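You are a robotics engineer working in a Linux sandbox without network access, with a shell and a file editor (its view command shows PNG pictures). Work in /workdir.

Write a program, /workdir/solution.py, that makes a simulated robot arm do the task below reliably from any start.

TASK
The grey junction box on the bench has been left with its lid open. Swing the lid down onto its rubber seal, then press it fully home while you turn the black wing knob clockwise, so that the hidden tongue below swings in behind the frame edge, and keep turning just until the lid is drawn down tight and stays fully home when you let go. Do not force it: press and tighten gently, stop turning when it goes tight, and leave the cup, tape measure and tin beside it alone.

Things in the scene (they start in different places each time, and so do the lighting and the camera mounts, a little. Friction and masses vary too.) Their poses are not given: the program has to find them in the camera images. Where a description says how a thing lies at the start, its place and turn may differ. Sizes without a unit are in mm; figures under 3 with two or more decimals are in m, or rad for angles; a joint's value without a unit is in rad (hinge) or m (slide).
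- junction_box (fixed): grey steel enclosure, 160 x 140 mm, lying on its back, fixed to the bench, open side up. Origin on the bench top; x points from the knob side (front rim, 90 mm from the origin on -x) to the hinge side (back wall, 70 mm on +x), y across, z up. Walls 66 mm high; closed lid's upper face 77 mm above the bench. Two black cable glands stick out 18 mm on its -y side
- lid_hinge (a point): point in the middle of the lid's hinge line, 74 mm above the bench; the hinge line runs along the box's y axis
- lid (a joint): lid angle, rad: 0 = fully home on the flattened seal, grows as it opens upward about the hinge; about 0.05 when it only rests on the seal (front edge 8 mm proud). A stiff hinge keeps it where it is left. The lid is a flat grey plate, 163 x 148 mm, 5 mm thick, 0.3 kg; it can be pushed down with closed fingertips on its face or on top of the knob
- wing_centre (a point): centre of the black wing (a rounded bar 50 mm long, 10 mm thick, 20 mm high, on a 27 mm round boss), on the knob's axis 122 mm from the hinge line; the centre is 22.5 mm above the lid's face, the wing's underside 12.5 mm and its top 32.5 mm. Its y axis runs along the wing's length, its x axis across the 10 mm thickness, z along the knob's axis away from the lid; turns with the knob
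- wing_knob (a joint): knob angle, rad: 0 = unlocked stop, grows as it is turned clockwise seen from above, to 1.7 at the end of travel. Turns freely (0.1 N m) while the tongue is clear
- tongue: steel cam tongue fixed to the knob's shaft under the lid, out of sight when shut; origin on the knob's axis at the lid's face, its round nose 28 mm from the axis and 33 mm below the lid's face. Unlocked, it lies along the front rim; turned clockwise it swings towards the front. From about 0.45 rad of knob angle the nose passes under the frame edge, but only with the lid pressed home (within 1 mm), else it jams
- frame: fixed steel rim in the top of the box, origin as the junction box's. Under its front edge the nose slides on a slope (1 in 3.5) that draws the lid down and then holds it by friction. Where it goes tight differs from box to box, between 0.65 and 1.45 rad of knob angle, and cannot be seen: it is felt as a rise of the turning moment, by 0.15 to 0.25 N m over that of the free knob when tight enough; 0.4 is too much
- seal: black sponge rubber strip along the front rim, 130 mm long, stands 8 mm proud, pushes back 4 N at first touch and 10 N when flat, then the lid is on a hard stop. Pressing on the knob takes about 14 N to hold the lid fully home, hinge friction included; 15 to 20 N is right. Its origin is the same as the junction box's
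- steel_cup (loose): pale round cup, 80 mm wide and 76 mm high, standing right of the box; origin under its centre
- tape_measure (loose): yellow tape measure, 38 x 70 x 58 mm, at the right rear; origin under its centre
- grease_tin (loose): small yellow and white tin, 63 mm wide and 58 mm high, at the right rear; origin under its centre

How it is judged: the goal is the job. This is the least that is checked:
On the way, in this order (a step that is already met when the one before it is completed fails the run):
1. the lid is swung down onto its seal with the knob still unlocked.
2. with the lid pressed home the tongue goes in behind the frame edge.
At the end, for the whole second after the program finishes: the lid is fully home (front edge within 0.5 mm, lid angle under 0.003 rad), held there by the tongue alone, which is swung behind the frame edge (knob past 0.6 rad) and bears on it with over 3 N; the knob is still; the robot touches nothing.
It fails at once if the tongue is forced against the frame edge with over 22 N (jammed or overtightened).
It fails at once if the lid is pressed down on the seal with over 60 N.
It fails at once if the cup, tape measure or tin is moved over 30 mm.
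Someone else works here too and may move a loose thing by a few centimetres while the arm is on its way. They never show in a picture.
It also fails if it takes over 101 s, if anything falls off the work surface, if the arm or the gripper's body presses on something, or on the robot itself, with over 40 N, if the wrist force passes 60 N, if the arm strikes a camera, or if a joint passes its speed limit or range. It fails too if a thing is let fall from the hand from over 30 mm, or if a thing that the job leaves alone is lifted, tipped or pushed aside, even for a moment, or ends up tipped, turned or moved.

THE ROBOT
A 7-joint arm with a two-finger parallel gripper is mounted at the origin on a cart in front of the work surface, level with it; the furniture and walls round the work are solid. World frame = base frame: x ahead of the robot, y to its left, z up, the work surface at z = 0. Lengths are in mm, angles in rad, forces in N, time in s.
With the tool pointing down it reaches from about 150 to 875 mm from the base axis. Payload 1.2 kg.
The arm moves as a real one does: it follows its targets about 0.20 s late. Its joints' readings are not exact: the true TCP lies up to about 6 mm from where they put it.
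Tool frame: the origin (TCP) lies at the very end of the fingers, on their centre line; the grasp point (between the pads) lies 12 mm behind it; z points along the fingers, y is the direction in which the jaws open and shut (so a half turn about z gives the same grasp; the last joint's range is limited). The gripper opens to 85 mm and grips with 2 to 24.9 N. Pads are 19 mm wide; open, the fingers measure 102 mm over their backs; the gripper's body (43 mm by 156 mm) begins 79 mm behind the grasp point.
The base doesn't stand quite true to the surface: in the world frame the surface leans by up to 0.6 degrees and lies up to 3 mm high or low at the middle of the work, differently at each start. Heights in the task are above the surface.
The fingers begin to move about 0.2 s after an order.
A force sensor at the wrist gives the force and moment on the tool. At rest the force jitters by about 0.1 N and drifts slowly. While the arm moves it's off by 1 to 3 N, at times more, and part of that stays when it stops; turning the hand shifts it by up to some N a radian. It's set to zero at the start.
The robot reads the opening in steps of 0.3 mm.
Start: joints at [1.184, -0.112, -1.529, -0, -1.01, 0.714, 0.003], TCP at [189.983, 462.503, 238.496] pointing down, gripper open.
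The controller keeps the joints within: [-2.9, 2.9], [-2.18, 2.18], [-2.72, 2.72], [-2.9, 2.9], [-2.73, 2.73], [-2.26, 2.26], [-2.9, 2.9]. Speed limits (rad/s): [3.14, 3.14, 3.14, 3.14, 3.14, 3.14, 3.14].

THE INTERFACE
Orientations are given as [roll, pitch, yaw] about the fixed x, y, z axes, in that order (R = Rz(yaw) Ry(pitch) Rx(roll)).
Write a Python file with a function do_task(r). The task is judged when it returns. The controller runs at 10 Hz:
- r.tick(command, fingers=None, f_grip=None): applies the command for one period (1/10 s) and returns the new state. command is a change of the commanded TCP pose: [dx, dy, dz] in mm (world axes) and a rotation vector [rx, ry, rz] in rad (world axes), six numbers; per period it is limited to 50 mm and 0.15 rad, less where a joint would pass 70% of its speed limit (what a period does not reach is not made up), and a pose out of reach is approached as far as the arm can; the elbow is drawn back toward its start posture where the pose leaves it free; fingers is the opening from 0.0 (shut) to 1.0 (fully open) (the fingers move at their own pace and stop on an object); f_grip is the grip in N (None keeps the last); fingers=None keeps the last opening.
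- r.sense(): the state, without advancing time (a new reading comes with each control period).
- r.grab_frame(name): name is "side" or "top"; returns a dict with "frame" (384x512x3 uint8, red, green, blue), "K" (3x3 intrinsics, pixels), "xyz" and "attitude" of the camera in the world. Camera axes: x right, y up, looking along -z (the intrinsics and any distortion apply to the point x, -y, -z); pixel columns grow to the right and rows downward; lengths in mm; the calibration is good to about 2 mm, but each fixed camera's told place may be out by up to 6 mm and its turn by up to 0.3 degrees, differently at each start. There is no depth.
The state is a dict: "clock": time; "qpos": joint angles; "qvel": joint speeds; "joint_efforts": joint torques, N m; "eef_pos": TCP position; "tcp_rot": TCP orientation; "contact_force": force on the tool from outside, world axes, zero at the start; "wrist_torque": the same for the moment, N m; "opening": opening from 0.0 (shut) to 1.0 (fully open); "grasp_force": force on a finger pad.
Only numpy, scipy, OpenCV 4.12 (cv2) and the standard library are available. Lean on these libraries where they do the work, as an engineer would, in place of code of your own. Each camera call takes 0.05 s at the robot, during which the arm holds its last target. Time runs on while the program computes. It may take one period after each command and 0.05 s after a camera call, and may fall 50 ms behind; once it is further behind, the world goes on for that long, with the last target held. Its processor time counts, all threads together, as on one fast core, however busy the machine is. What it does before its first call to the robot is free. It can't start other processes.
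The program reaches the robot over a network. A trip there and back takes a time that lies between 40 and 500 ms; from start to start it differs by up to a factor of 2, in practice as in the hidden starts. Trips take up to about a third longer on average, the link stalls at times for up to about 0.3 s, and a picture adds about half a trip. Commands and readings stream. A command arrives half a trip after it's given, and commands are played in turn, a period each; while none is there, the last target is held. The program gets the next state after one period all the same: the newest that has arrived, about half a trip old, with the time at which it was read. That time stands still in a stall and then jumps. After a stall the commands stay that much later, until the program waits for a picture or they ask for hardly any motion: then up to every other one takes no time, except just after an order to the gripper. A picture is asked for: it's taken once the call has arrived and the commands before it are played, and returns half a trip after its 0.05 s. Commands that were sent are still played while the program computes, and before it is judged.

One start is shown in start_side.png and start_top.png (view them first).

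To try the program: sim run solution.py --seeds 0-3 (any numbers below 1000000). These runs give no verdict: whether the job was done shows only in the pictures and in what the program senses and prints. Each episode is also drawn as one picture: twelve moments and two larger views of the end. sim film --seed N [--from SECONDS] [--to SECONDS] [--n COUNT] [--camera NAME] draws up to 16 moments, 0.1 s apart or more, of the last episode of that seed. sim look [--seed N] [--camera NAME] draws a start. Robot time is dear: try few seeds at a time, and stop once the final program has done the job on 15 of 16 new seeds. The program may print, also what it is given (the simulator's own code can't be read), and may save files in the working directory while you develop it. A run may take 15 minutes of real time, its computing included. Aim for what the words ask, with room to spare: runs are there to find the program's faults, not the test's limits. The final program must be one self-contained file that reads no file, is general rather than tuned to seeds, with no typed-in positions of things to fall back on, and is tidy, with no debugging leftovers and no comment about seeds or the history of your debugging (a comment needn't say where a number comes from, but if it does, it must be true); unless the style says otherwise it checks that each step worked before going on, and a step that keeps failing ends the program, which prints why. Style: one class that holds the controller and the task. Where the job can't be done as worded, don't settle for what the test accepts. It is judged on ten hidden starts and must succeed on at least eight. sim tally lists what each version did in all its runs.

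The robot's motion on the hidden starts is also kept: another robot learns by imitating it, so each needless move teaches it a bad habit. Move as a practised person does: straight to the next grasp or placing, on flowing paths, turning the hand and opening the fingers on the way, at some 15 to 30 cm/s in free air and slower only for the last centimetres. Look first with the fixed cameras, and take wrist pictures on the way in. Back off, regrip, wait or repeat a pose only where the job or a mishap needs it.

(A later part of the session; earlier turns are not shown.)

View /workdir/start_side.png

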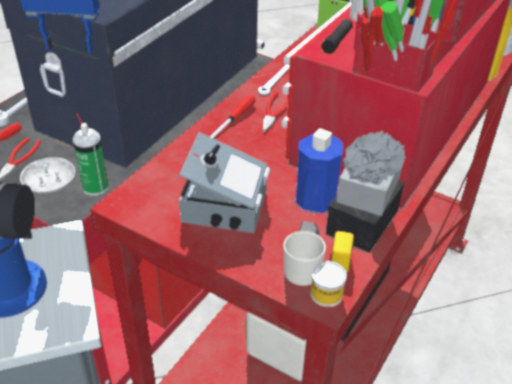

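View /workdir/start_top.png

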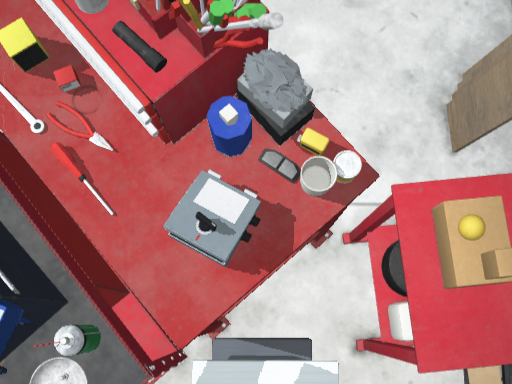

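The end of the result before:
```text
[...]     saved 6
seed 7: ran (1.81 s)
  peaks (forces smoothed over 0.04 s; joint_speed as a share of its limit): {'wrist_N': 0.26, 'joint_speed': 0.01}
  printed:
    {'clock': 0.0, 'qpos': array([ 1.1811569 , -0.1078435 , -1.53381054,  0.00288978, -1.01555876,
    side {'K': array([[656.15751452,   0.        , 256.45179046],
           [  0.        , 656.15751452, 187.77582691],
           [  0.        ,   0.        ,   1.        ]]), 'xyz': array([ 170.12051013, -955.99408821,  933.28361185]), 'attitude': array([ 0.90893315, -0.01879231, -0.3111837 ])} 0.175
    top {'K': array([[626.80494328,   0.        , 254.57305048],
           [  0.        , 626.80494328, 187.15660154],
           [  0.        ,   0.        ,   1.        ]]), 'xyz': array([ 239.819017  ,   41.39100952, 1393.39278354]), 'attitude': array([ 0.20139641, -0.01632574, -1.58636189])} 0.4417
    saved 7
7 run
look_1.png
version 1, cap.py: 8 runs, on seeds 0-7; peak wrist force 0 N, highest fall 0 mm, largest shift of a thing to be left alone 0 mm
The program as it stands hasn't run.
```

```bash
cd /workdir; cat > zoom.py <<'E'
import pickle,cv2,numpy as np
for n,(x0,y0,w) in dict(side=(120,105,170),top=(130,140,170)).items():
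    T=[]
    for i in range(8):
        d=pickle.load(open(f'data/c{i}.pkl','rb'))
        T.append(cv2.resize(d[n]['frame'][y0:y0+w,x0:x0+w,::-1],None,fx=3,fy=3,interpolation=cv2.INTER_CUBIC))
    cv2.imwrite(f'pics/z_{n}.png',np.vstack([np.hstack(T[:4]),np.hstack(T[4:])]))
E
python3 zoom.py
```

View /workdir/pics/z_side.png

View /workdir/pics/z_top.png

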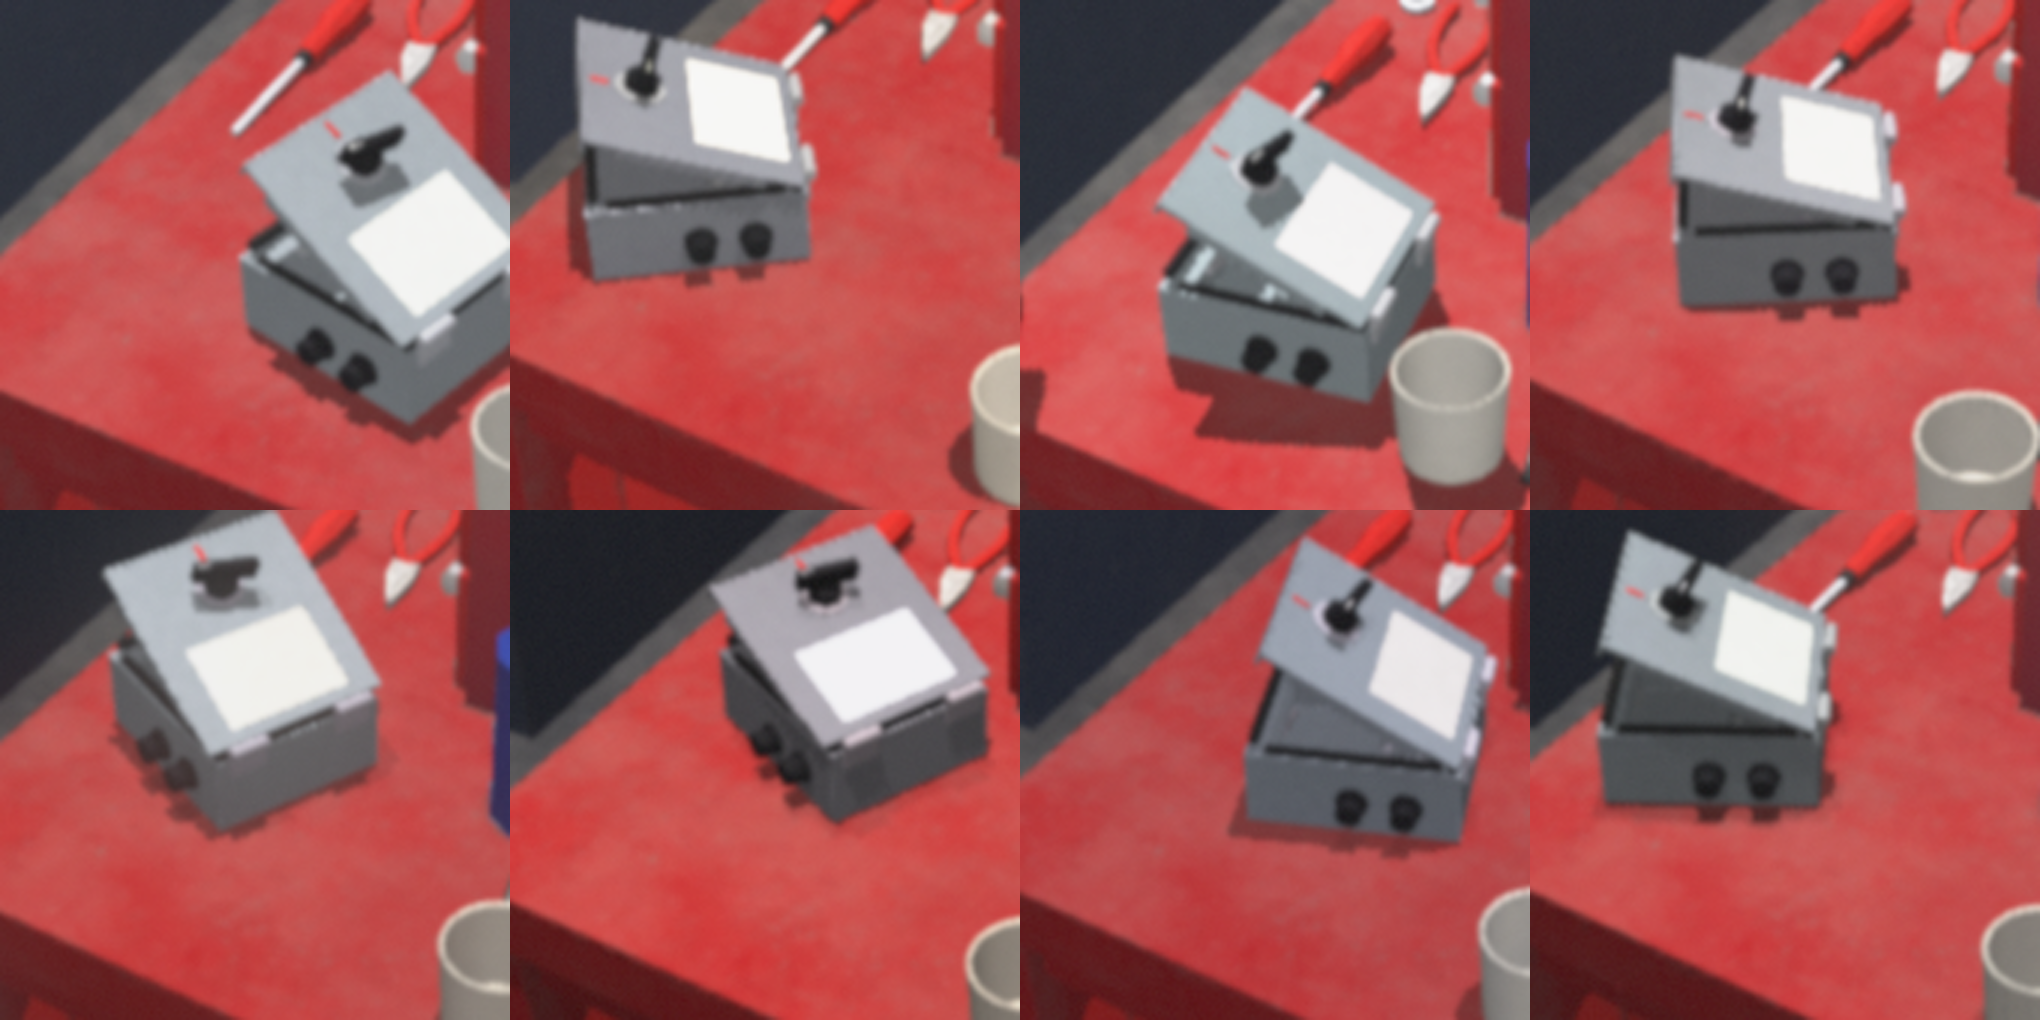

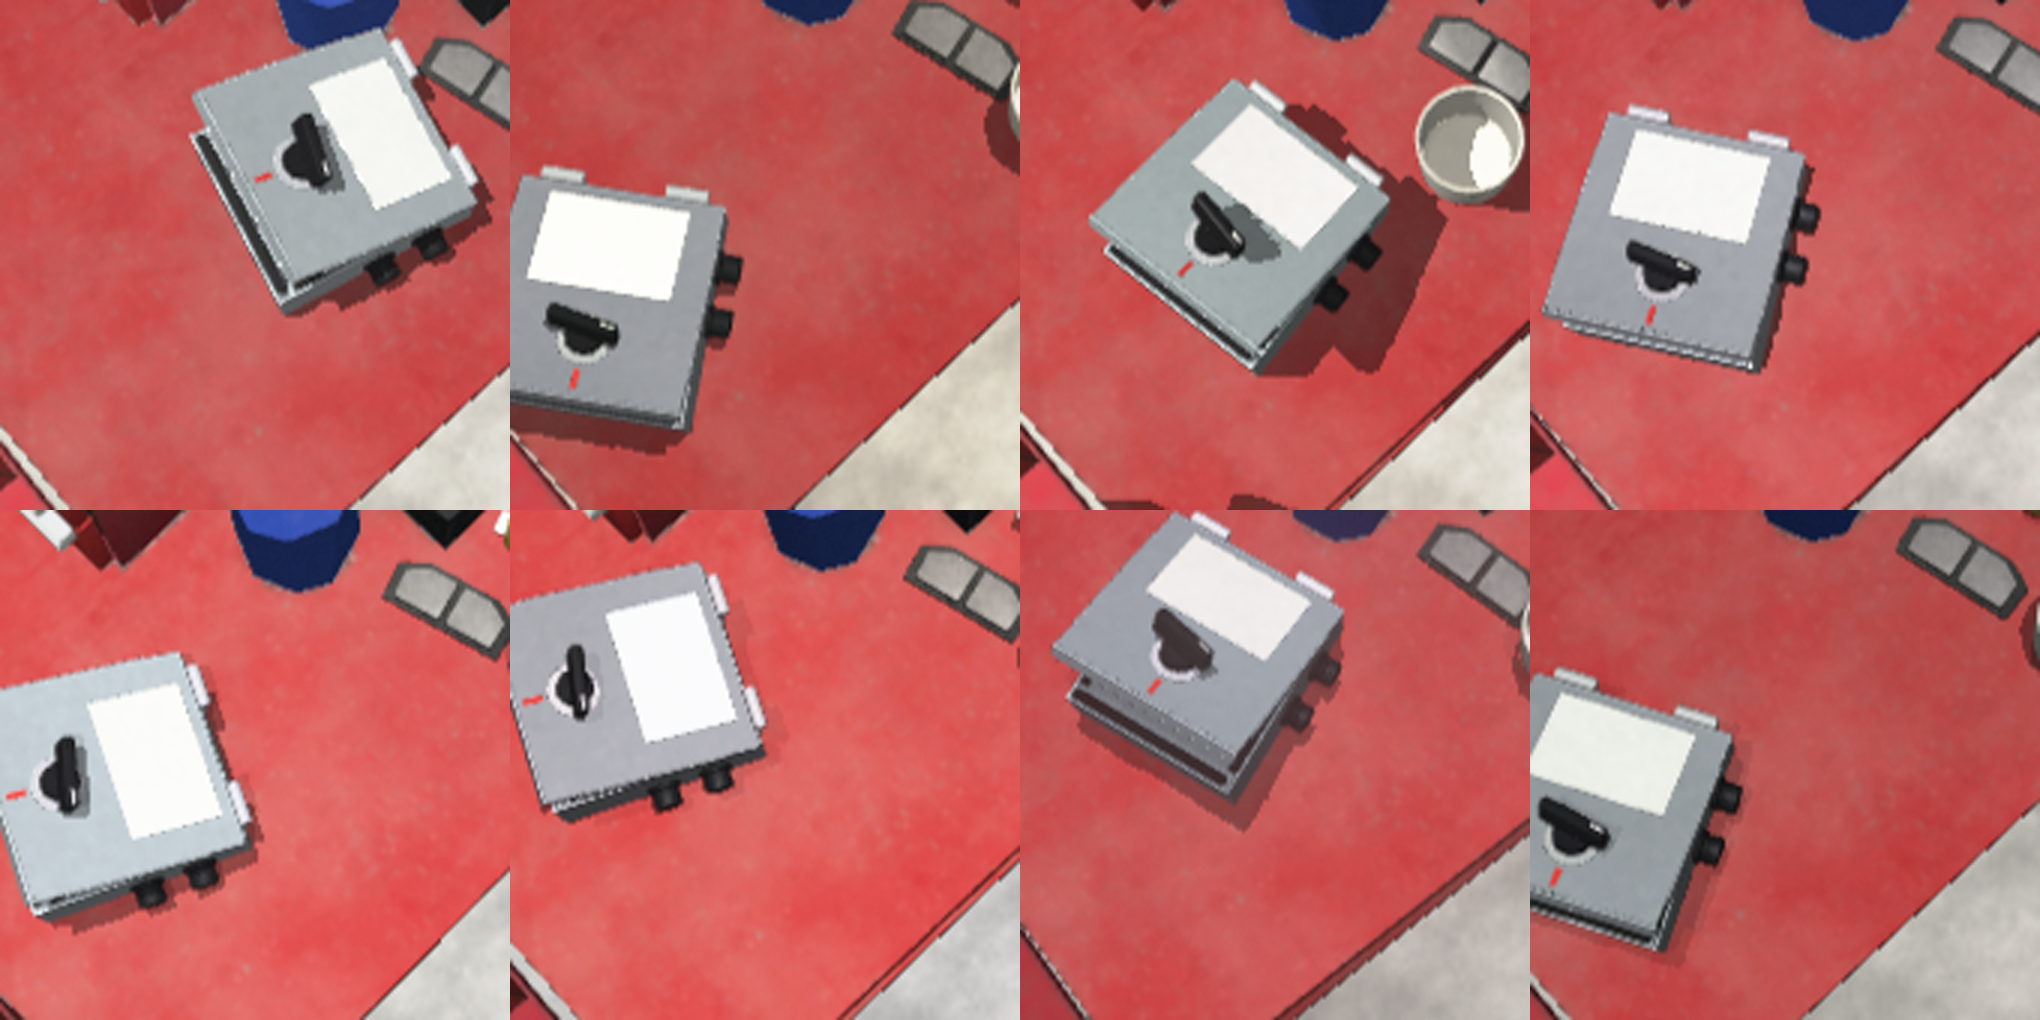

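```bash
cd /workdir; cat > meas.py <<'E'
import pickle,cv2,numpy as np
from scipy.spatial.transform import Rotation as Rot
from scipy.ndimage import map_coordinates
np.set_printoptions(precision=2,suppress=True,linewidth=160)
def quads(img):
    g=img.min(2); out=[]
    for t in range(150,250,10):
        for c in cv2.findContours((g>t).astype(np.uint8),cv2.RETR_LIST,cv2.CHAIN_APPROX_NONE)[0]:
            a=cv2.contourArea(c)
            if not 400<a<2500: continue
            q=cv2.approxPolyN(cv2.convexHull(c),4).reshape(-1,2).astype(np.float32)
            if a>0.9*cv2.contourArea(q): out.append((t,q))
    return out
def refine(img,q):
    g=img.min(2).astype(float)
    for _ in range(3):
        L=[]
        for a,b in zip(q,np.roll(q,-1,0)):
            d=(b-a)/np.linalg.norm(b-a); n=np.array([-d[1],d[0]])
            p=a+np.linspace(.15,.85,20)[:,None]*(b-a); s=np.arange(-2.5,2.6,.25)
            P=p[:,None]+s[None,:,None]*n
            v=map_coordinates(g,[P[...,1],P[...,0]],order=1); w=np.abs(np.diff(v,axis=1))**2
            o=(w*(s[1:]+s[:-1])/2).sum(1)/w.sum(1)
            vx,vy,x0,y0=cv2.fitLine((p+o[:,None]*n).astype(np.float32),cv2.DIST_HUBER,0.3,.01,.01).ravel()
            L.append(np.cross([x0,y0,1],[x0+vx,y0+vy,1]))
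        q=np.array([np.cross(L[i-1],L[i]) for i in range(4)]); q=q[:,:2]/q[:,2:]
    return q
def PM(f):
    R=np.diag([1,-1,-1])@Rot.from_euler('xyz',f['attitude']).as_matrix().T
    return f['K']@np.c_[R,-R@f['xyz']]
V=[]
for i in range(8):
    d=pickle.load(open(f'data/c{i}.pkl','rb')); Q={}
    for n in('side','top'):
        c=[q for t,q in quads(d[n]['frame']) if 130<q[:,0].mean()<300 and 100<q[:,1].mean()<290]
        Q[n]=refine(d[n]['frame'],c[len(c)//2].astype(float))
    best=None
    for k in range(4):
        a=np.roll(Q['side'],k,0)
        X=cv2.triangulatePoints(PM(d['side']),PM(d['top']),a.T,Q['top'].T); X/=X[3]
        u=PM(d['top'])@X; e=(u[:2]/u[2]).T-Q['top']
        if best is None or e.std(0).sum()<best[0]: best=(e.std(0).sum(),X[:3].T,e.mean(0))
    X=best[1]; l=np.linalg.norm(X-np.roll(X,-1,0),axis=1)
    n=np.cross(X[2]-X[0],X[3]-X[1]); n/=np.linalg.norm(n)*np.sign(n[2])
    print(i,best[0].round(2),best[2],X.mean(0),l,'lid',np.arccos(n[2]).round(3),'yaw',np.arctan2(n[1],n[0]).round(3))
    y=np.cross([0,0,1],n); y/=np.linalg.norm(y); x=np.cross(y,n)
    row=[]
    for nm in('side','top'):
        H=PM(d[nm])@np.vstack([np.c_[x/2,-y/2,X.mean(0)-140*x+100*y],[0,0,1]])
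        w=cv2.warpPerspective(d[nm]['frame'][...,::-1],H,(440,400),flags=cv2.WARP_INVERSE_MAP|cv2.INTER_CUBIC)
        for gx in range(0,440,40): w[::4,gx]=(0,255,0)
        for gy in range(0,400,40): w[gy,::4]=(0,255,0)
        row.append(w)
    V.append(np.vstack(row))
cv2.imwrite('pics/rect.png',np.vstack([np.hstack(V[:4]),np.hstack(V[4:])]))
E
python3 meas.py
```

View /workdir/pics/rect.png

```text
0 0.24 [-0.29  1.77] [530.17  48.32 102.55] [ 71.7  102.4   73.22 101.5 ] lid 0.529 yaw -1.081
1 0.29 [ 0.18 -1.99] [430.71 229.73  83.44] [ 74.19 100.2   74.05 101.03] lid 0.412 yaw -0.288
2 0.3 [-0.06  0.67] [486.11 125.64 104.5 ] [ 74.   100.35  71.1  100.57] lid 0.463 yaw -0.76
3 0.32 [ 0.09 -0.67] [480.99 193.77  87.19] [74.27 99.76 71.91 99.99] lid 0.327 yaw -0.357
4 0.17 [ 0.04 -0.59] [466.56 188.27  99.15] [ 71.92 100.71  71.99 101.68] lid 0.512 yaw -1.307
5 0.23 [-0.03  0.36] [512.58 189.83  98.06] [ 70.85 100.54  70.62 100.84] lid 0.365 yaw -1.321
6 0.65 [ 0.22 -1.04] [538.54 150.94 110.61] [ 71.56 101.65  72.13  99.78] lid 0.541 yaw -0.484
7 0.19 [-0.16  1.41] [431.85 220.88 102.48] [72.39 99.49 71.55 99.42] lid 0.464 yaw -0.403
```

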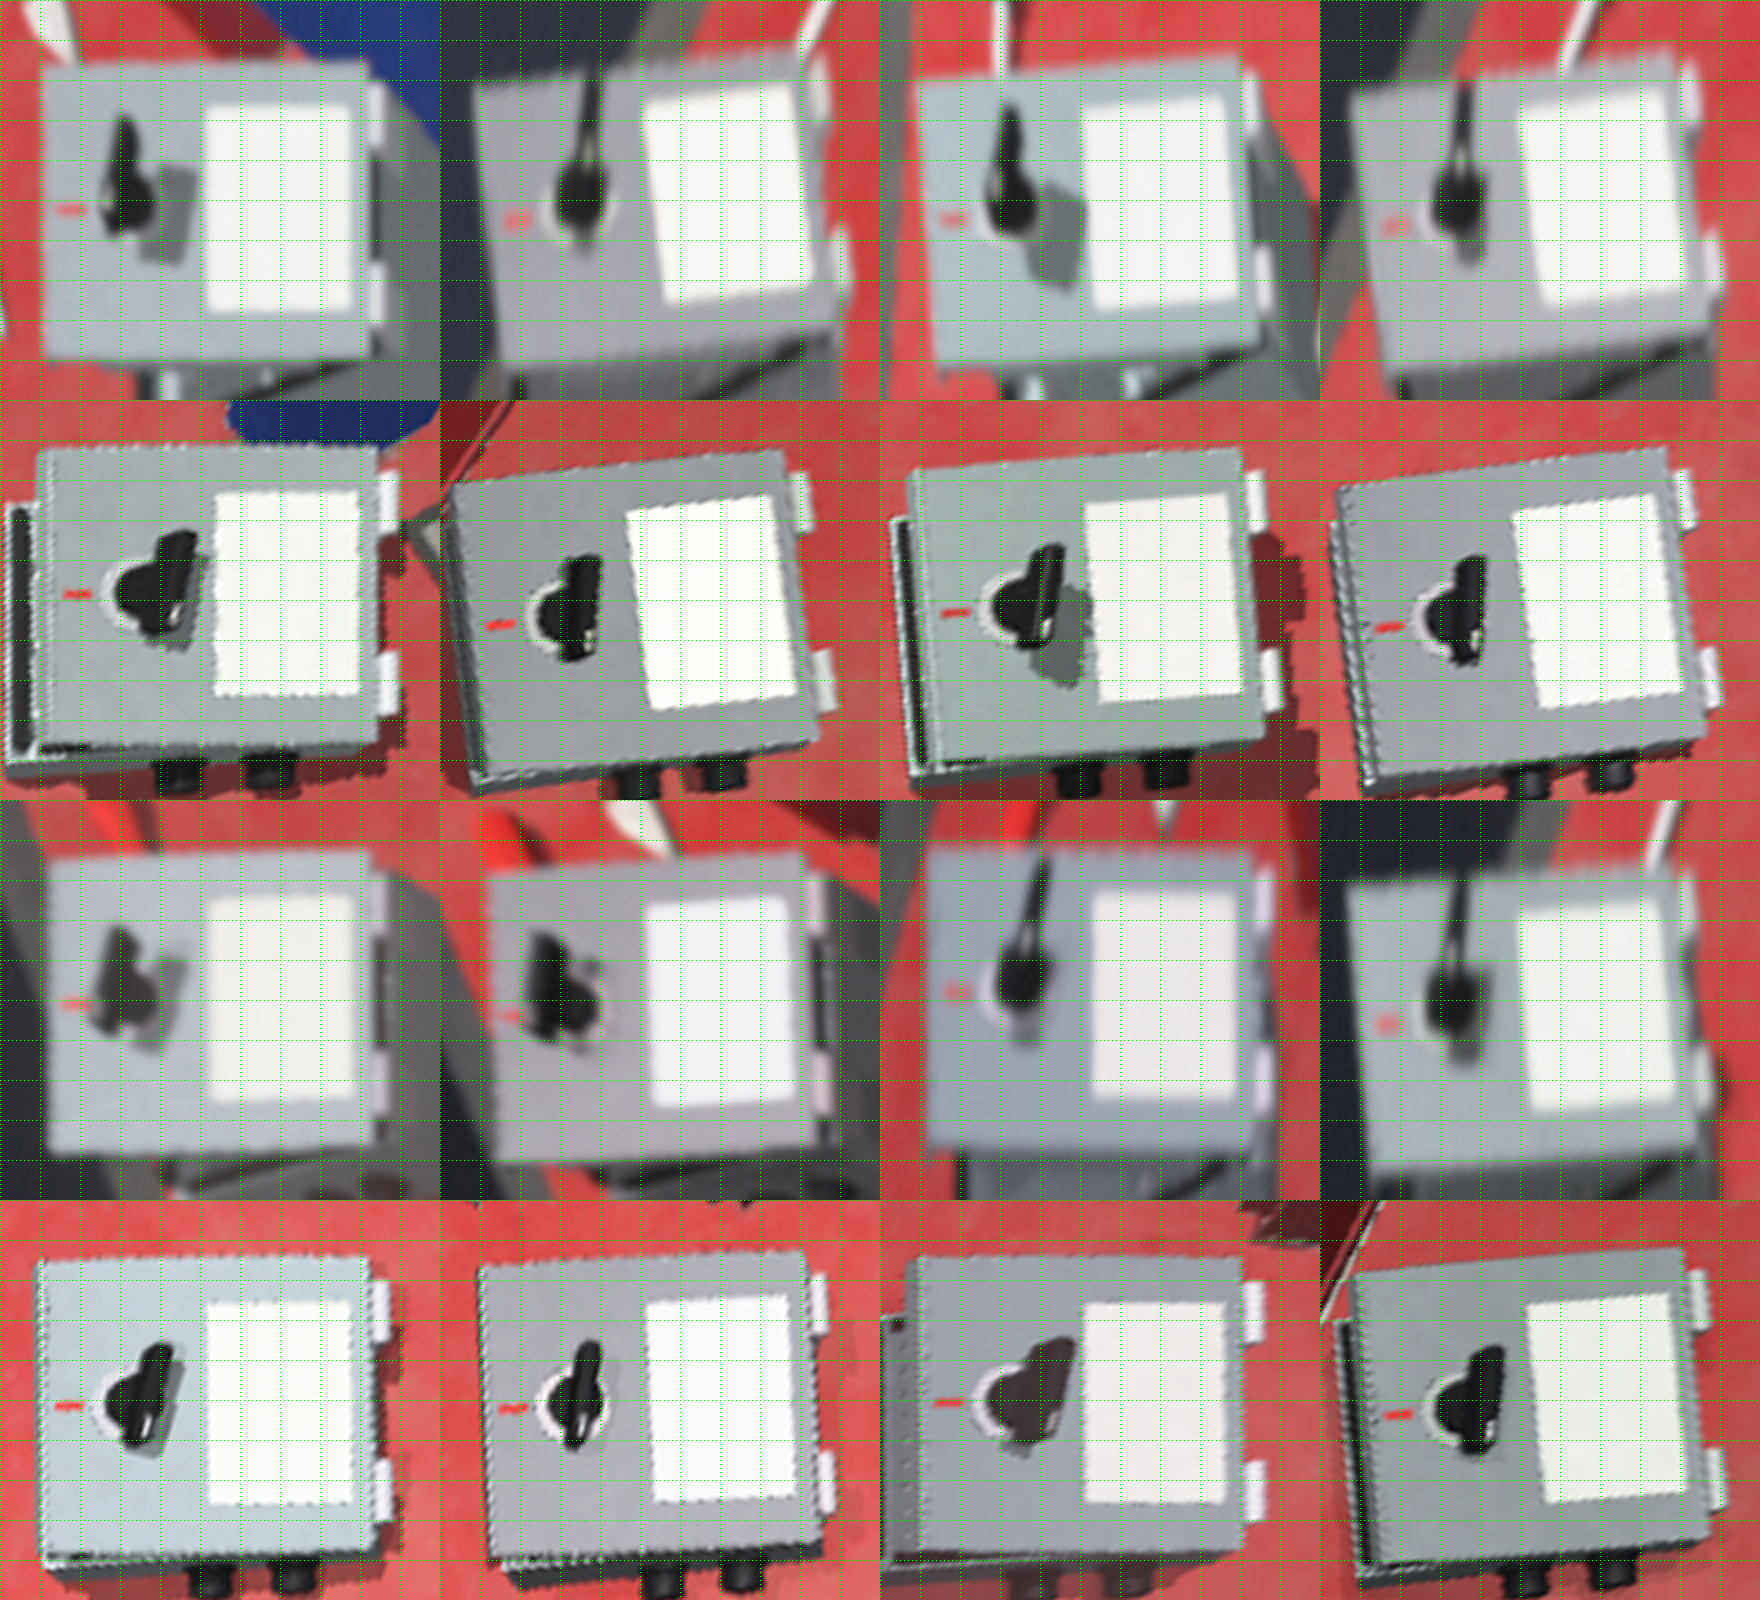

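```bash
cd /workdir; cat > vis.py <<'E'
import cv2
import numpy as np
from scipy.ndimage import map_coordinates
from scipy.optimize import least_squares
from scipy.spatial.transform import Rotation as Rot

HINGE_Z = 74.0
FACE = 3.0
KNOB_X = -122.0
BOSS_TOP = 12.5
WING_TOP = 32.5
def rect(x0,x1,h,z): return np.array([[x0,-h,z],[x1,-h,z],[x1,h,z],[x0,h,z]],float)
LABEL = rect(-82,-10,50,FACE+.3)
LID = rect(-166,-3,74,FACE)

def camera(f):
    R=np.diag([1,-1,-1])@Rot.from_euler('xyz',f['attitude']).as_matrix().T
    return dict(img=f['frame'],P=f['K']@np.c_[R,-R@f['xyz']],xyz=f['xyz'],shift=np.zeros(2))
def project(cam,X):
    u=X@cam['P'][:,:3].T+cam['P'][:,3]
    return u[...,:2]/u[...,2:]+cam['shift']
def lid_rot(yaw,a): return Rot.from_euler('ZY',[yaw,a]).as_matrix()
def on_lid(p,X): return X@lid_rot(p[3],p[4]).T+p[:3]
def quads(img):
    g=img.min(2); out=[]
    for t in range(245,100,-12):
        for c in cv2.findContours((g>t).astype(np.uint8),cv2.RETR_LIST,cv2.CHAIN_APPROX_NONE)[0]:
            a=cv2.contourArea(c)
            if not 400<a<2500: continue
            hull=cv2.convexHull(c)
            q=cv2.approxPolyN(hull,4).reshape(-1,2).astype(np.float32)
            if len(q)==4 and a>0.88*cv2.contourArea(q) and all(np.linalg.norm(q.mean(0)-o.mean(0))>4 for o in out):
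                out.append(q.astype(float)[::-1])
    return out
def guess(cams):
    best=(1e9,None)
    Q=[quads(c['img']) for c in cams]
    for a in Q[0]:
        for b in Q[1]:
            for k in range(4):
                ak=np.roll(a,k,0)
                X=cv2.triangulatePoints(cams[0]['P'],cams[1]['P'],ak.T,b.T); X=(X[:3]/X[3]).T
                if not 50<X[:,2].mean()<160: continue
                for j in range(4):
                    Y=np.roll(X,j,0)
                    y=Y[2]+Y[3]-Y[0]-Y[1]; x=Y[1]+Y[2]-Y[0]-Y[3]
                    p=np.array([0,0,0,np.arctan2(-y[0],y[1]),np.arctan2(-x[2],np.hypot(*x[:2]))])
                    p[:3]=Y.mean(0)-on_lid(p,LABEL).mean(0)
                    e=np.abs(on_lid(p,LABEL)-Y).mean()+np.abs(project(cams[1],X)-b).mean()*.3
                    if p[4]>0 and e<best[0]: best=(e,p)
    return best
def edges(cam,p,reach,LABEL,LID):
    R=lid_rot(p[3],p[4]); out=[]
    for qi,quad in enumerate((LABEL,LID)):
        for ei,(a,b) in enumerate(zip(quad,np.roll(quad,-1,0))):
            if qi==1 and (ei==1 or (R@np.cross(b-a,[0,0,1]))@(cam['xyz']-on_lid(p,a))/np.linalg.norm(b-a)>100): continue
            X=a+np.linspace(.1,.9,24)[:,None]*(b-a)
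            u=project(cam,on_lid(p,X)); d=u[-1]-u[0]; n=np.array([-d[1],d[0]])/np.linalg.norm(d)
            s=np.arange(-reach,reach+.01,.25); P=u[:,None]+s[None,:,None]*n
            v=np.stack([map_coordinates(cam['img'][...,c],[P[...,1],P[...,0]],output=float,order=1) for c in range(3)],-1)
            w=(np.diff(v,axis=1)**2).sum(-1)**1.5+1e-9
            o=(w*(s[1:]+s[:-1])/2).sum(1)/w.sum(1)
            out.append(np.c_[X,np.tile(n,(len(X),1)),u@n+o,np.full(len(X),qi*4+ei)])
    return np.vstack(out)
def fit(cams,p,LABEL=LABEL,LID=LID):
    q=np.r_[p,0,0,0,0]
    for reach in (5,3,2.5,2.5):
        E=[edges(c,q,reach,LABEL,LID) for c in cams]
        def res(q):
            out=[]
            for c,e,s in zip(cams,E,(q[5:7],q[7:9])):
                c['shift']=s
                out.append((project(c,on_lid(q,e[:,:3]))*e[:,3:5]).sum(1)-e[:,5])
            return np.r_[np.concatenate(out),q[5:]/2*.1,(q[2]-HINGE_Z)/2*.1]
        q=least_squares(res,q,loss='soft_l1',f_scale=.4,x_scale=[1,1,1,.01,.01,1,1,1,1]).x; r=res(q)
    return q,r[:-5],E
def knob_shapes(angle):
    t=np.linspace(0,2*np.pi,16,endpoint=False); c=np.c_[np.cos(t),np.sin(t)]
    boss=np.vstack([np.c_[13.5*c,np.full(16,z)] for z in (2,BOSS_TOP)])
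    bar=5*c+np.c_[np.zeros(16),np.where(np.arange(16)<8,20,-20)]
    wing=np.vstack([np.c_[bar,np.full(16,z)] for z in (BOSS_TOP,WING_TOP)])
    return [s+[KNOB_X,0,FACE] for s in (boss,Rot.from_euler('z',-angle).apply(wing))]
def knob_angle(cams,p):
    A=np.arange(-.2,.8,.02); S=np.zeros((len(cams),len(A)))
    for k,c in enumerate(cams):
        u0=np.round(project(c,on_lid(p,np.array([KNOB_X,0,20.])))).astype(int)-20
        g=c['img'][u0[1]:u0[1]+40,u0[0]:u0[0]+40].max(2).astype(np.float32)
        lo,hi=np.percentile(g,[3,60]); dark=np.clip((lo+.6*(hi-lo)-g)/(.4*(hi-lo)),0,1)
        dark=cv2.resize(dark.astype(np.float32),None,fx=4,fy=4)
        for i,a in enumerate(A):
            m=np.zeros((160,160),np.uint8)
            for s in knob_shapes(a):
                cv2.fillConvexPoly(m,cv2.convexHull(np.round(((project(c,on_lid(p,s))-u0+.5)*4-.5)*16).astype(np.int32)),1,shift=4)
            S[k,i]=cv2.matchTemplate(dark,m[4:-4,4:-4].astype(np.float32),cv2.TM_CCOEFF_NORMED).max()
    return A[S.sum(0).argmax()],A[S.argmax(1)],S.max(1)
E
cat > tv.py <<'E'
from vis import *; import pickle,time
np.set_printoptions(precision=3,suppress=True,linewidth=200)
V=[]
for i in range(8):
    d=pickle.load(open(f'data/c{i}.pkl','rb')); cams=[camera(d[n]) for n in('side','top')]
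    t=time.process_time(); e,p=guess(cams); q,r,E=fit(cams,p); k=knob_angle(cams,q)
    print(i,round(e,2),q,np.median(abs(r)).round(2),k,round(time.process_time()-t,2))
    ids=np.r_[E[0][:,6],E[1][:,6]+10]; print('   ',{int(j):float(np.median(r[ids==j]).round(2)) for j in np.unique(ids)})
    row=[]
    for c in cams:
        u0=np.round(project(c,on_lid(q,np.array([-85,0,0.])))).astype(int)-60
        im=cv2.resize(c['img'][u0[1]:u0[1]+120,u0[0]:u0[0]+120,::-1],None,fx=4,fy=4,interpolation=cv2.INTER_CUBIC)
        for s in [LABEL,LID]+knob_shapes(k[0]):
            cv2.polylines(im,[cv2.convexHull(np.round((project(c,on_lid(q,s))-u0+.5)*4-.5).astype(np.int32))],True,(0,255,0))
        row.append(im)
    V.append(np.vstack(row))
cv2.imwrite('pics/fit.png',np.vstack([np.hstack(V[:4]),np.hstack(V[4:])]))
E
python3 tv.py
```

View /workdir/pics/fit.png

```text
0 1.49 [529.804   3.429  83.102  -1.098   0.456   5.284  -2.805  -2.856 -10.382] 0.2 (np.float64(0.11999999999999983), array([0.12, 0.14]), array([0.817, 0.917])) 0.23
    {0: -0.11, 1: -0.06, 2: -0.15, 3: -0.24, 6: 0.05, 7: 0.04, 10: 0.03, 11: -0.71, 12: 0.06, 13: -0.47, 16: 0.02}
1 1.73 [479.398 172.954  83.054  -0.188   0.376  -6.958  -5.184 -22.425   7.395] 0.17 (np.float64(0.2199999999999998), array([0.22, 0.18]), array([0.458, 0.909])) 0.2
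    {0: -0.11, 1: 0.03, 2: -0.59, 3: 0.02, 6: 0.36, 10: 0.14, 11: 0.07, 12: -0.0, 13: 0.09, 14: -0.17, 16: -0.01}
2 1.62 [476.784 100.447  72.52   -0.705   0.399  17.773  -7.532   0.871 -21.036] 0.22 (np.float64(0.1999999999999998), array([0.2 , 0.22]), array([0.806, 0.87 ])) 0.25
    {0: -0.15, 1: -0.08, 2: -0.19, 3: -0.41, 6: 0.13, 7: 0.43, 10: -0.02, 11: -0.37, 12: 0.02, 13: -0.25, 16: -0.08}
3 1.43 [530.98  144.652  74.776  -0.244   0.292  -7.91   -8.115 -17.89    4.893] 0.18 (np.float64(0.17999999999999977), array([0.18, 0.16]), array([0.717, 0.904])) 0.21
    {0: -0.06, 1: -0.1, 2: -0.32, 3: -0.0, 6: 0.33, 10: -0.05, 11: 0.07, 12: 0.07, 13: 0.07, 16: -0.1}
4 2.27 [471.669 139.457  81.465  -1.308   0.43    1.639  -1.565  -3.739  -1.412] 0.15 (np.float64(0.1999999999999998), array([0.1 , 0.22]), array([0.6  , 0.933])) 0.19
    {0: -0.02, 1: -0.2, 2: -0.14, 3: -0.2, 6: 0.09, 7: 0.05, 10: 0.13, 11: -0.94, 12: -0.04, 13: -0.26, 16: 0.12}
5 1.55 [524.031 111.169  69.359  -1.294   0.276  -5.228 -14.12  -17.659  -1.168] 0.21 (np.float64(0.1599999999999998), array([-0.02,  0.18]), array([0.753, 0.937])) 0.2
    {0: -0.03, 1: -0.07, 2: -0.17, 3: -0.3, 6: 0.21, 7: 0.21, 10: -0.25, 11: 0.41, 12: -0.19, 13: 0.44, 16: -0.01}
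6 1.89 [533.582 156.831  72.04   -0.478   0.551  20.61   -1.758  11.708 -17.182] 0.15 (np.float64(0.17999999999999977), array([0.16, 0.18]), array([0.891, 0.938])) 0.19
    {0: -0.11, 1: 0.17, 2: -0.28, 3: 0.14, 6: 0.15, 10: 0.02, 11: -0.16, 12: 0.01, 13: -0.12, 16: -0.03}
7 2.22 [473.44  179.187  74.061  -0.328   0.454  -6.178  -8.51  -14.208   0.251] 0.13 (np.float64(0.1599999999999998), array([0.16, 0.16]), array([0.432, 0.912])) 0.19
    {0: -0.11, 1: 0.1, 2: -0.43, 3: 0.09, 6: 0.2, 10: -0.1, 11: 0.1, 12: -0.06, 13: 0.12, 16: -0.08}
```

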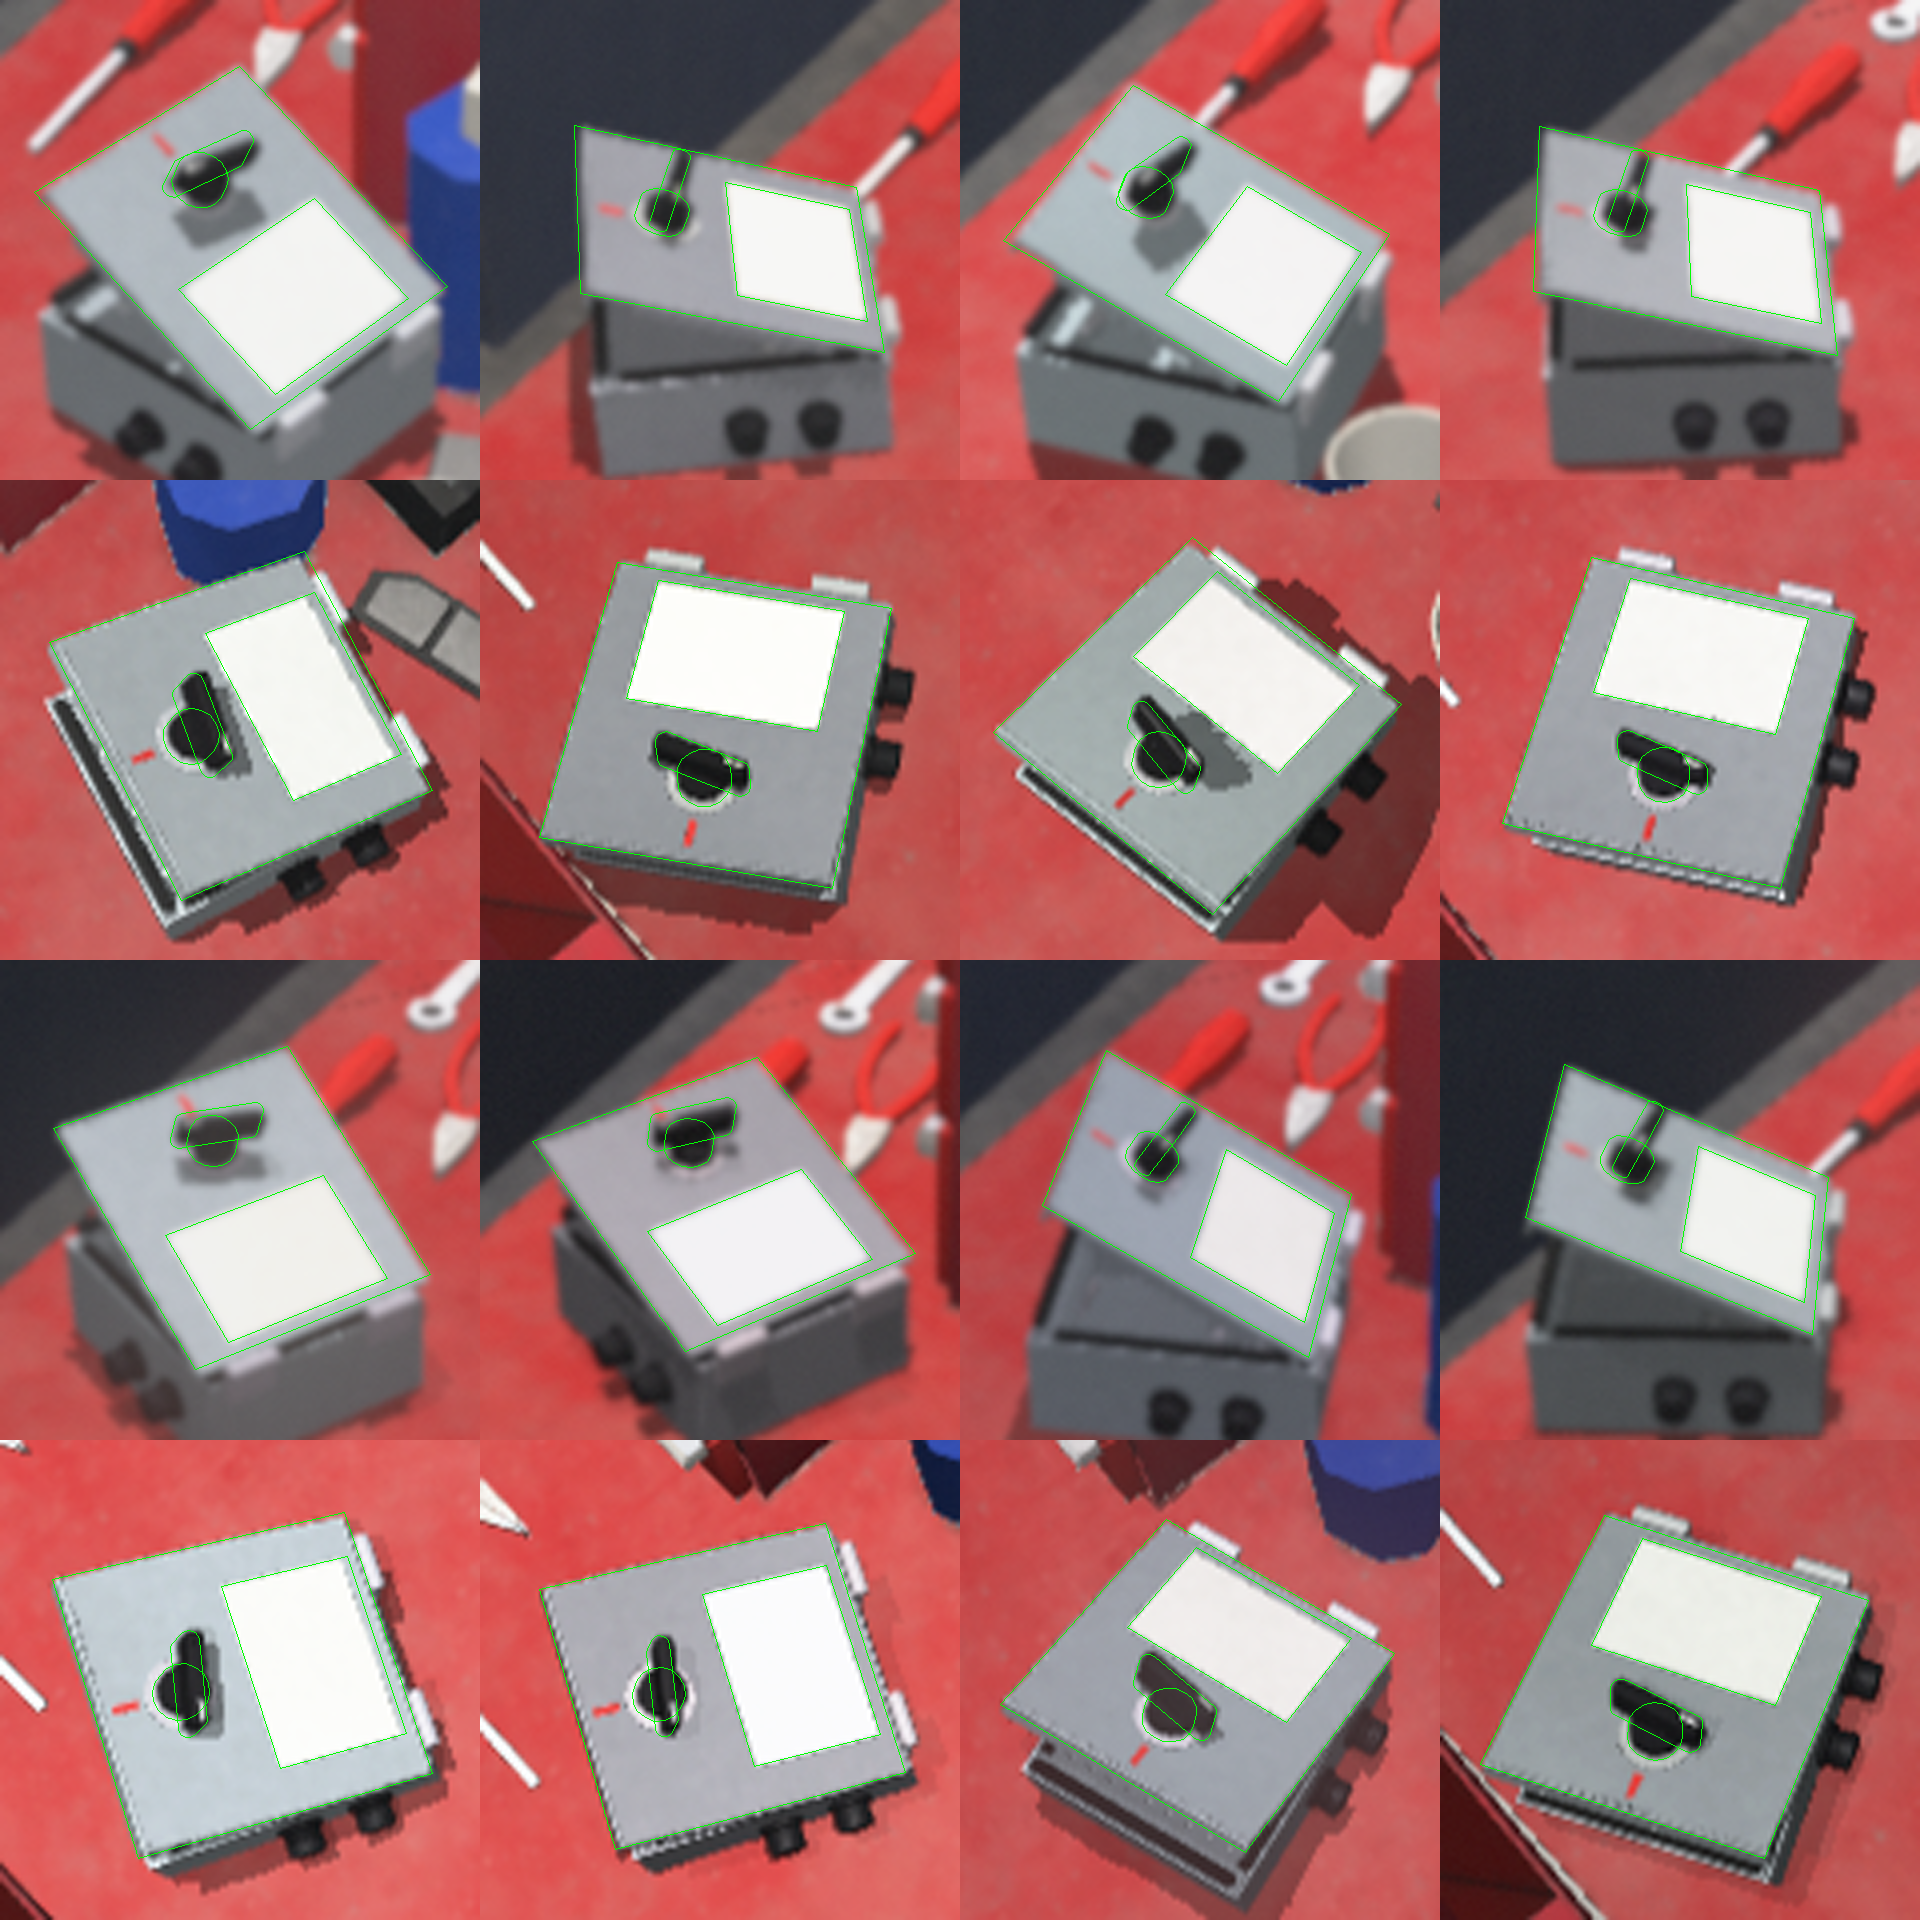

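```bash
cd /workdir; python3 - <<'E'
s=open('vis.py').read()
s=s.replace("return np.r_[np.concatenate(out),q[5:]/2*.1,(q[2]-HINGE_Z)/2*.1]","r=np.concatenate(out)\n            return np.r_[r/(1+(r/.5)**2)**.25,q[5:]/2.,(q[2]-HINGE_Z)/2.]")
s=s.replace("loss='soft_l1',f_scale=.4,","")
open('vis.py','w').write(s)
E
cat > bundle.py <<'E'
from vis import *; import pickle
np.set_printoptions(precision=3,suppress=True,linewidth=200)
C=[];Q=[];EE=[]
for i in range(8):
    d=pickle.load(open(f'data/c{i}.pkl','rb')); cams=[camera(d[n]) for n in('side','top')]
    q,r,E=fit(cams,guess(cams)[1]); C.append(cams);Q.append(q);EE.append(E)
def res(z):
    g=z[:5]; out=[]
    for cams,E,q in zip(C,EE,z[5:].reshape(-1,9)):
        for c,e,s in zip(cams,E,(q[5:7],q[7:9])):
            c['shift']=s; X=e[:,:3].copy(); k=e[:,6]
            X[k==3,0]+=g[0]; X[k==1,0]+=g[1]; X[k==0,1]-=g[2]; X[k==2,1]+=g[3]; X[k==4,1]-=g[4]; X[k==6,1]+=g[4]
            r=(project(c,on_lid(q,X))*e[:,3:5]).sum(1)-e[:,5]; out.append(r/(1+(r/.5)**2)**.25)
        out.append(np.r_[q[5:]/2,(q[2]-74)/2])
    return np.concatenate(out+[g*.3])
z=least_squares(res,np.r_[np.zeros(5),np.ravel(Q)]).x
print(z[:5]);print(z[5:].reshape(-1,9))
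E
python3 bundle.py; python3 tv.py
```

```text
[-1.544 -1.264  0.636  0.648  0.006]
[[547.624   9.921  75.211  -1.091   0.501  -1.721  -1.129  -0.262  -2.681]
 [470.2   214.677  72.993  -0.184   0.378   2.256   1.076  -2.955   1.459]
 [518.159  97.939  74.994  -0.701   0.427  -0.823  -2.653  -0.137  -1.661]
 [522.769 179.445  73.16   -0.238   0.303   0.519  -0.01   -1.678   0.35 ]
 [477.97  148.823  73.582  -1.3     0.468   0.187  -0.562   0.198   0.716]
 [526.179 148.379  74.029  -1.279   0.327  -0.656  -1.76   -0.058  -0.45 ]
 [574.838 136.422  74.056  -0.486   0.546   0.539  -2.428   1.275   0.82 ]
 [471.123 207.254  73.659  -0.324   0.462  -1.536  -1.629  -0.496  -1.483]]
0 1.49 [546.386  10.019  75.826  -1.1     0.479  -1.438  -1.573  -0.279  -3.081] 0.26 (np.float64(0.11999999999999983), array([0.1 , 0.14]), array([0.844, 0.927])) 0.24
    {0: -0.38, 1: -0.11, 2: -0.31, 3: -0.26, 6: -0.05, 7: 0.01, 10: -0.21, 11: -0.77, 12: -0.2, 13: -0.35, 16: -0.07}
1 1.73 [468.545 214.694  73.748  -0.186   0.375   2.418   1.017  -3.028   1.26 ] 0.22 (np.float64(0.1599999999999998), array([0.2 , 0.16]), array([0.473, 0.918])) 0.26
    {0: -0.59, 1: -0.26, 2: -0.55, 3: -0.25, 6: 0.07, 10: 0.0, 11: 0.13, 12: -0.11, 13: 0.11, 16: 0.02}
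2 1.62 [517.332  98.926  75.477  -0.708   0.41   -0.651  -2.788   0.176  -1.767] 0.28 (np.float64(0.1599999999999998), array([0.16, 0.18]), array([0.83 , 0.899])) 0.27
    {0: -0.59, 1: -0.1, 2: -0.35, 3: -0.34, 6: -0.08, 7: 0.28, 10: -0.17, 11: -0.36, 12: -0.13, 13: -0.17, 16: 0.01}
3 1.43 [520.893 179.118  73.864  -0.239   0.301   0.703  -0.122  -1.941   0.09 ] 0.19 (np.float64(0.17999999999999977), array([0.18, 0.14]), array([0.735, 0.906])) 0.25
    {0: -0.42, 1: -0.15, 2: -0.5, 3: -0.12, 6: 0.01, 10: 0.03, 11: 0.14, 12: 0.01, 13: 0.15, 16: -0.05}
4 2.27 [476.059 148.291  74.575  -1.307   0.45    0.657  -1.089  -0.42    0.067] 0.18 (np.float64(0.1999999999999998), array([0.12, 0.2 ]), array([0.62, 0.93])) 0.24
    {0: -0.19, 1: -0.14, 2: -0.27, 3: -0.24, 6: 0.01, 7: 0.11, 10: -0.03, 11: 0.34, 12: -0.18, 13: -0.0, 16: 0.05}
5 1.55 [524.849 148.895  74.762  -1.284   0.316  -0.313  -1.987  -0.3    -0.81 ] 0.29 (np.float64(0.13999999999999985), array([-0.  ,  0.18]), array([0.774, 0.926])) 0.25
    {0: -0.49, 1: -0.07, 2: -0.36, 3: -0.32, 6: -0.02, 7: 0.23, 10: -0.16, 11: 0.41, 12: -0.21, 13: 0.42, 16: 0.05}
6 1.89 [573.049 135.753  74.815  -0.491   0.54    0.712  -2.78    0.865   0.417] 0.17 (np.float64(0.17999999999999977), array([0.18, 0.2 ]), array([0.889, 0.937])) 0.28
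    {0: -0.18, 1: 0.18, 2: -0.3, 3: 0.18, 6: 0.02, 10: -0.03, 11: -0.25, 12: -0.09, 13: -0.2, 16: 0.06}
7 2.22 [469.356 207.065  74.518  -0.326   0.459  -1.323  -1.742  -0.718  -1.771] 0.13 (np.float64(0.13999999999999985), array([0.14, 0.18]), array([0.451, 0.912])) 0.25
    {0: -0.47, 1: -0.05, 2: -0.49, 3: -0.07, 6: -0.0, 10: -0.04, 11: 0.1, 12: -0.06, 13: 0.19, 16: 0.03}
```

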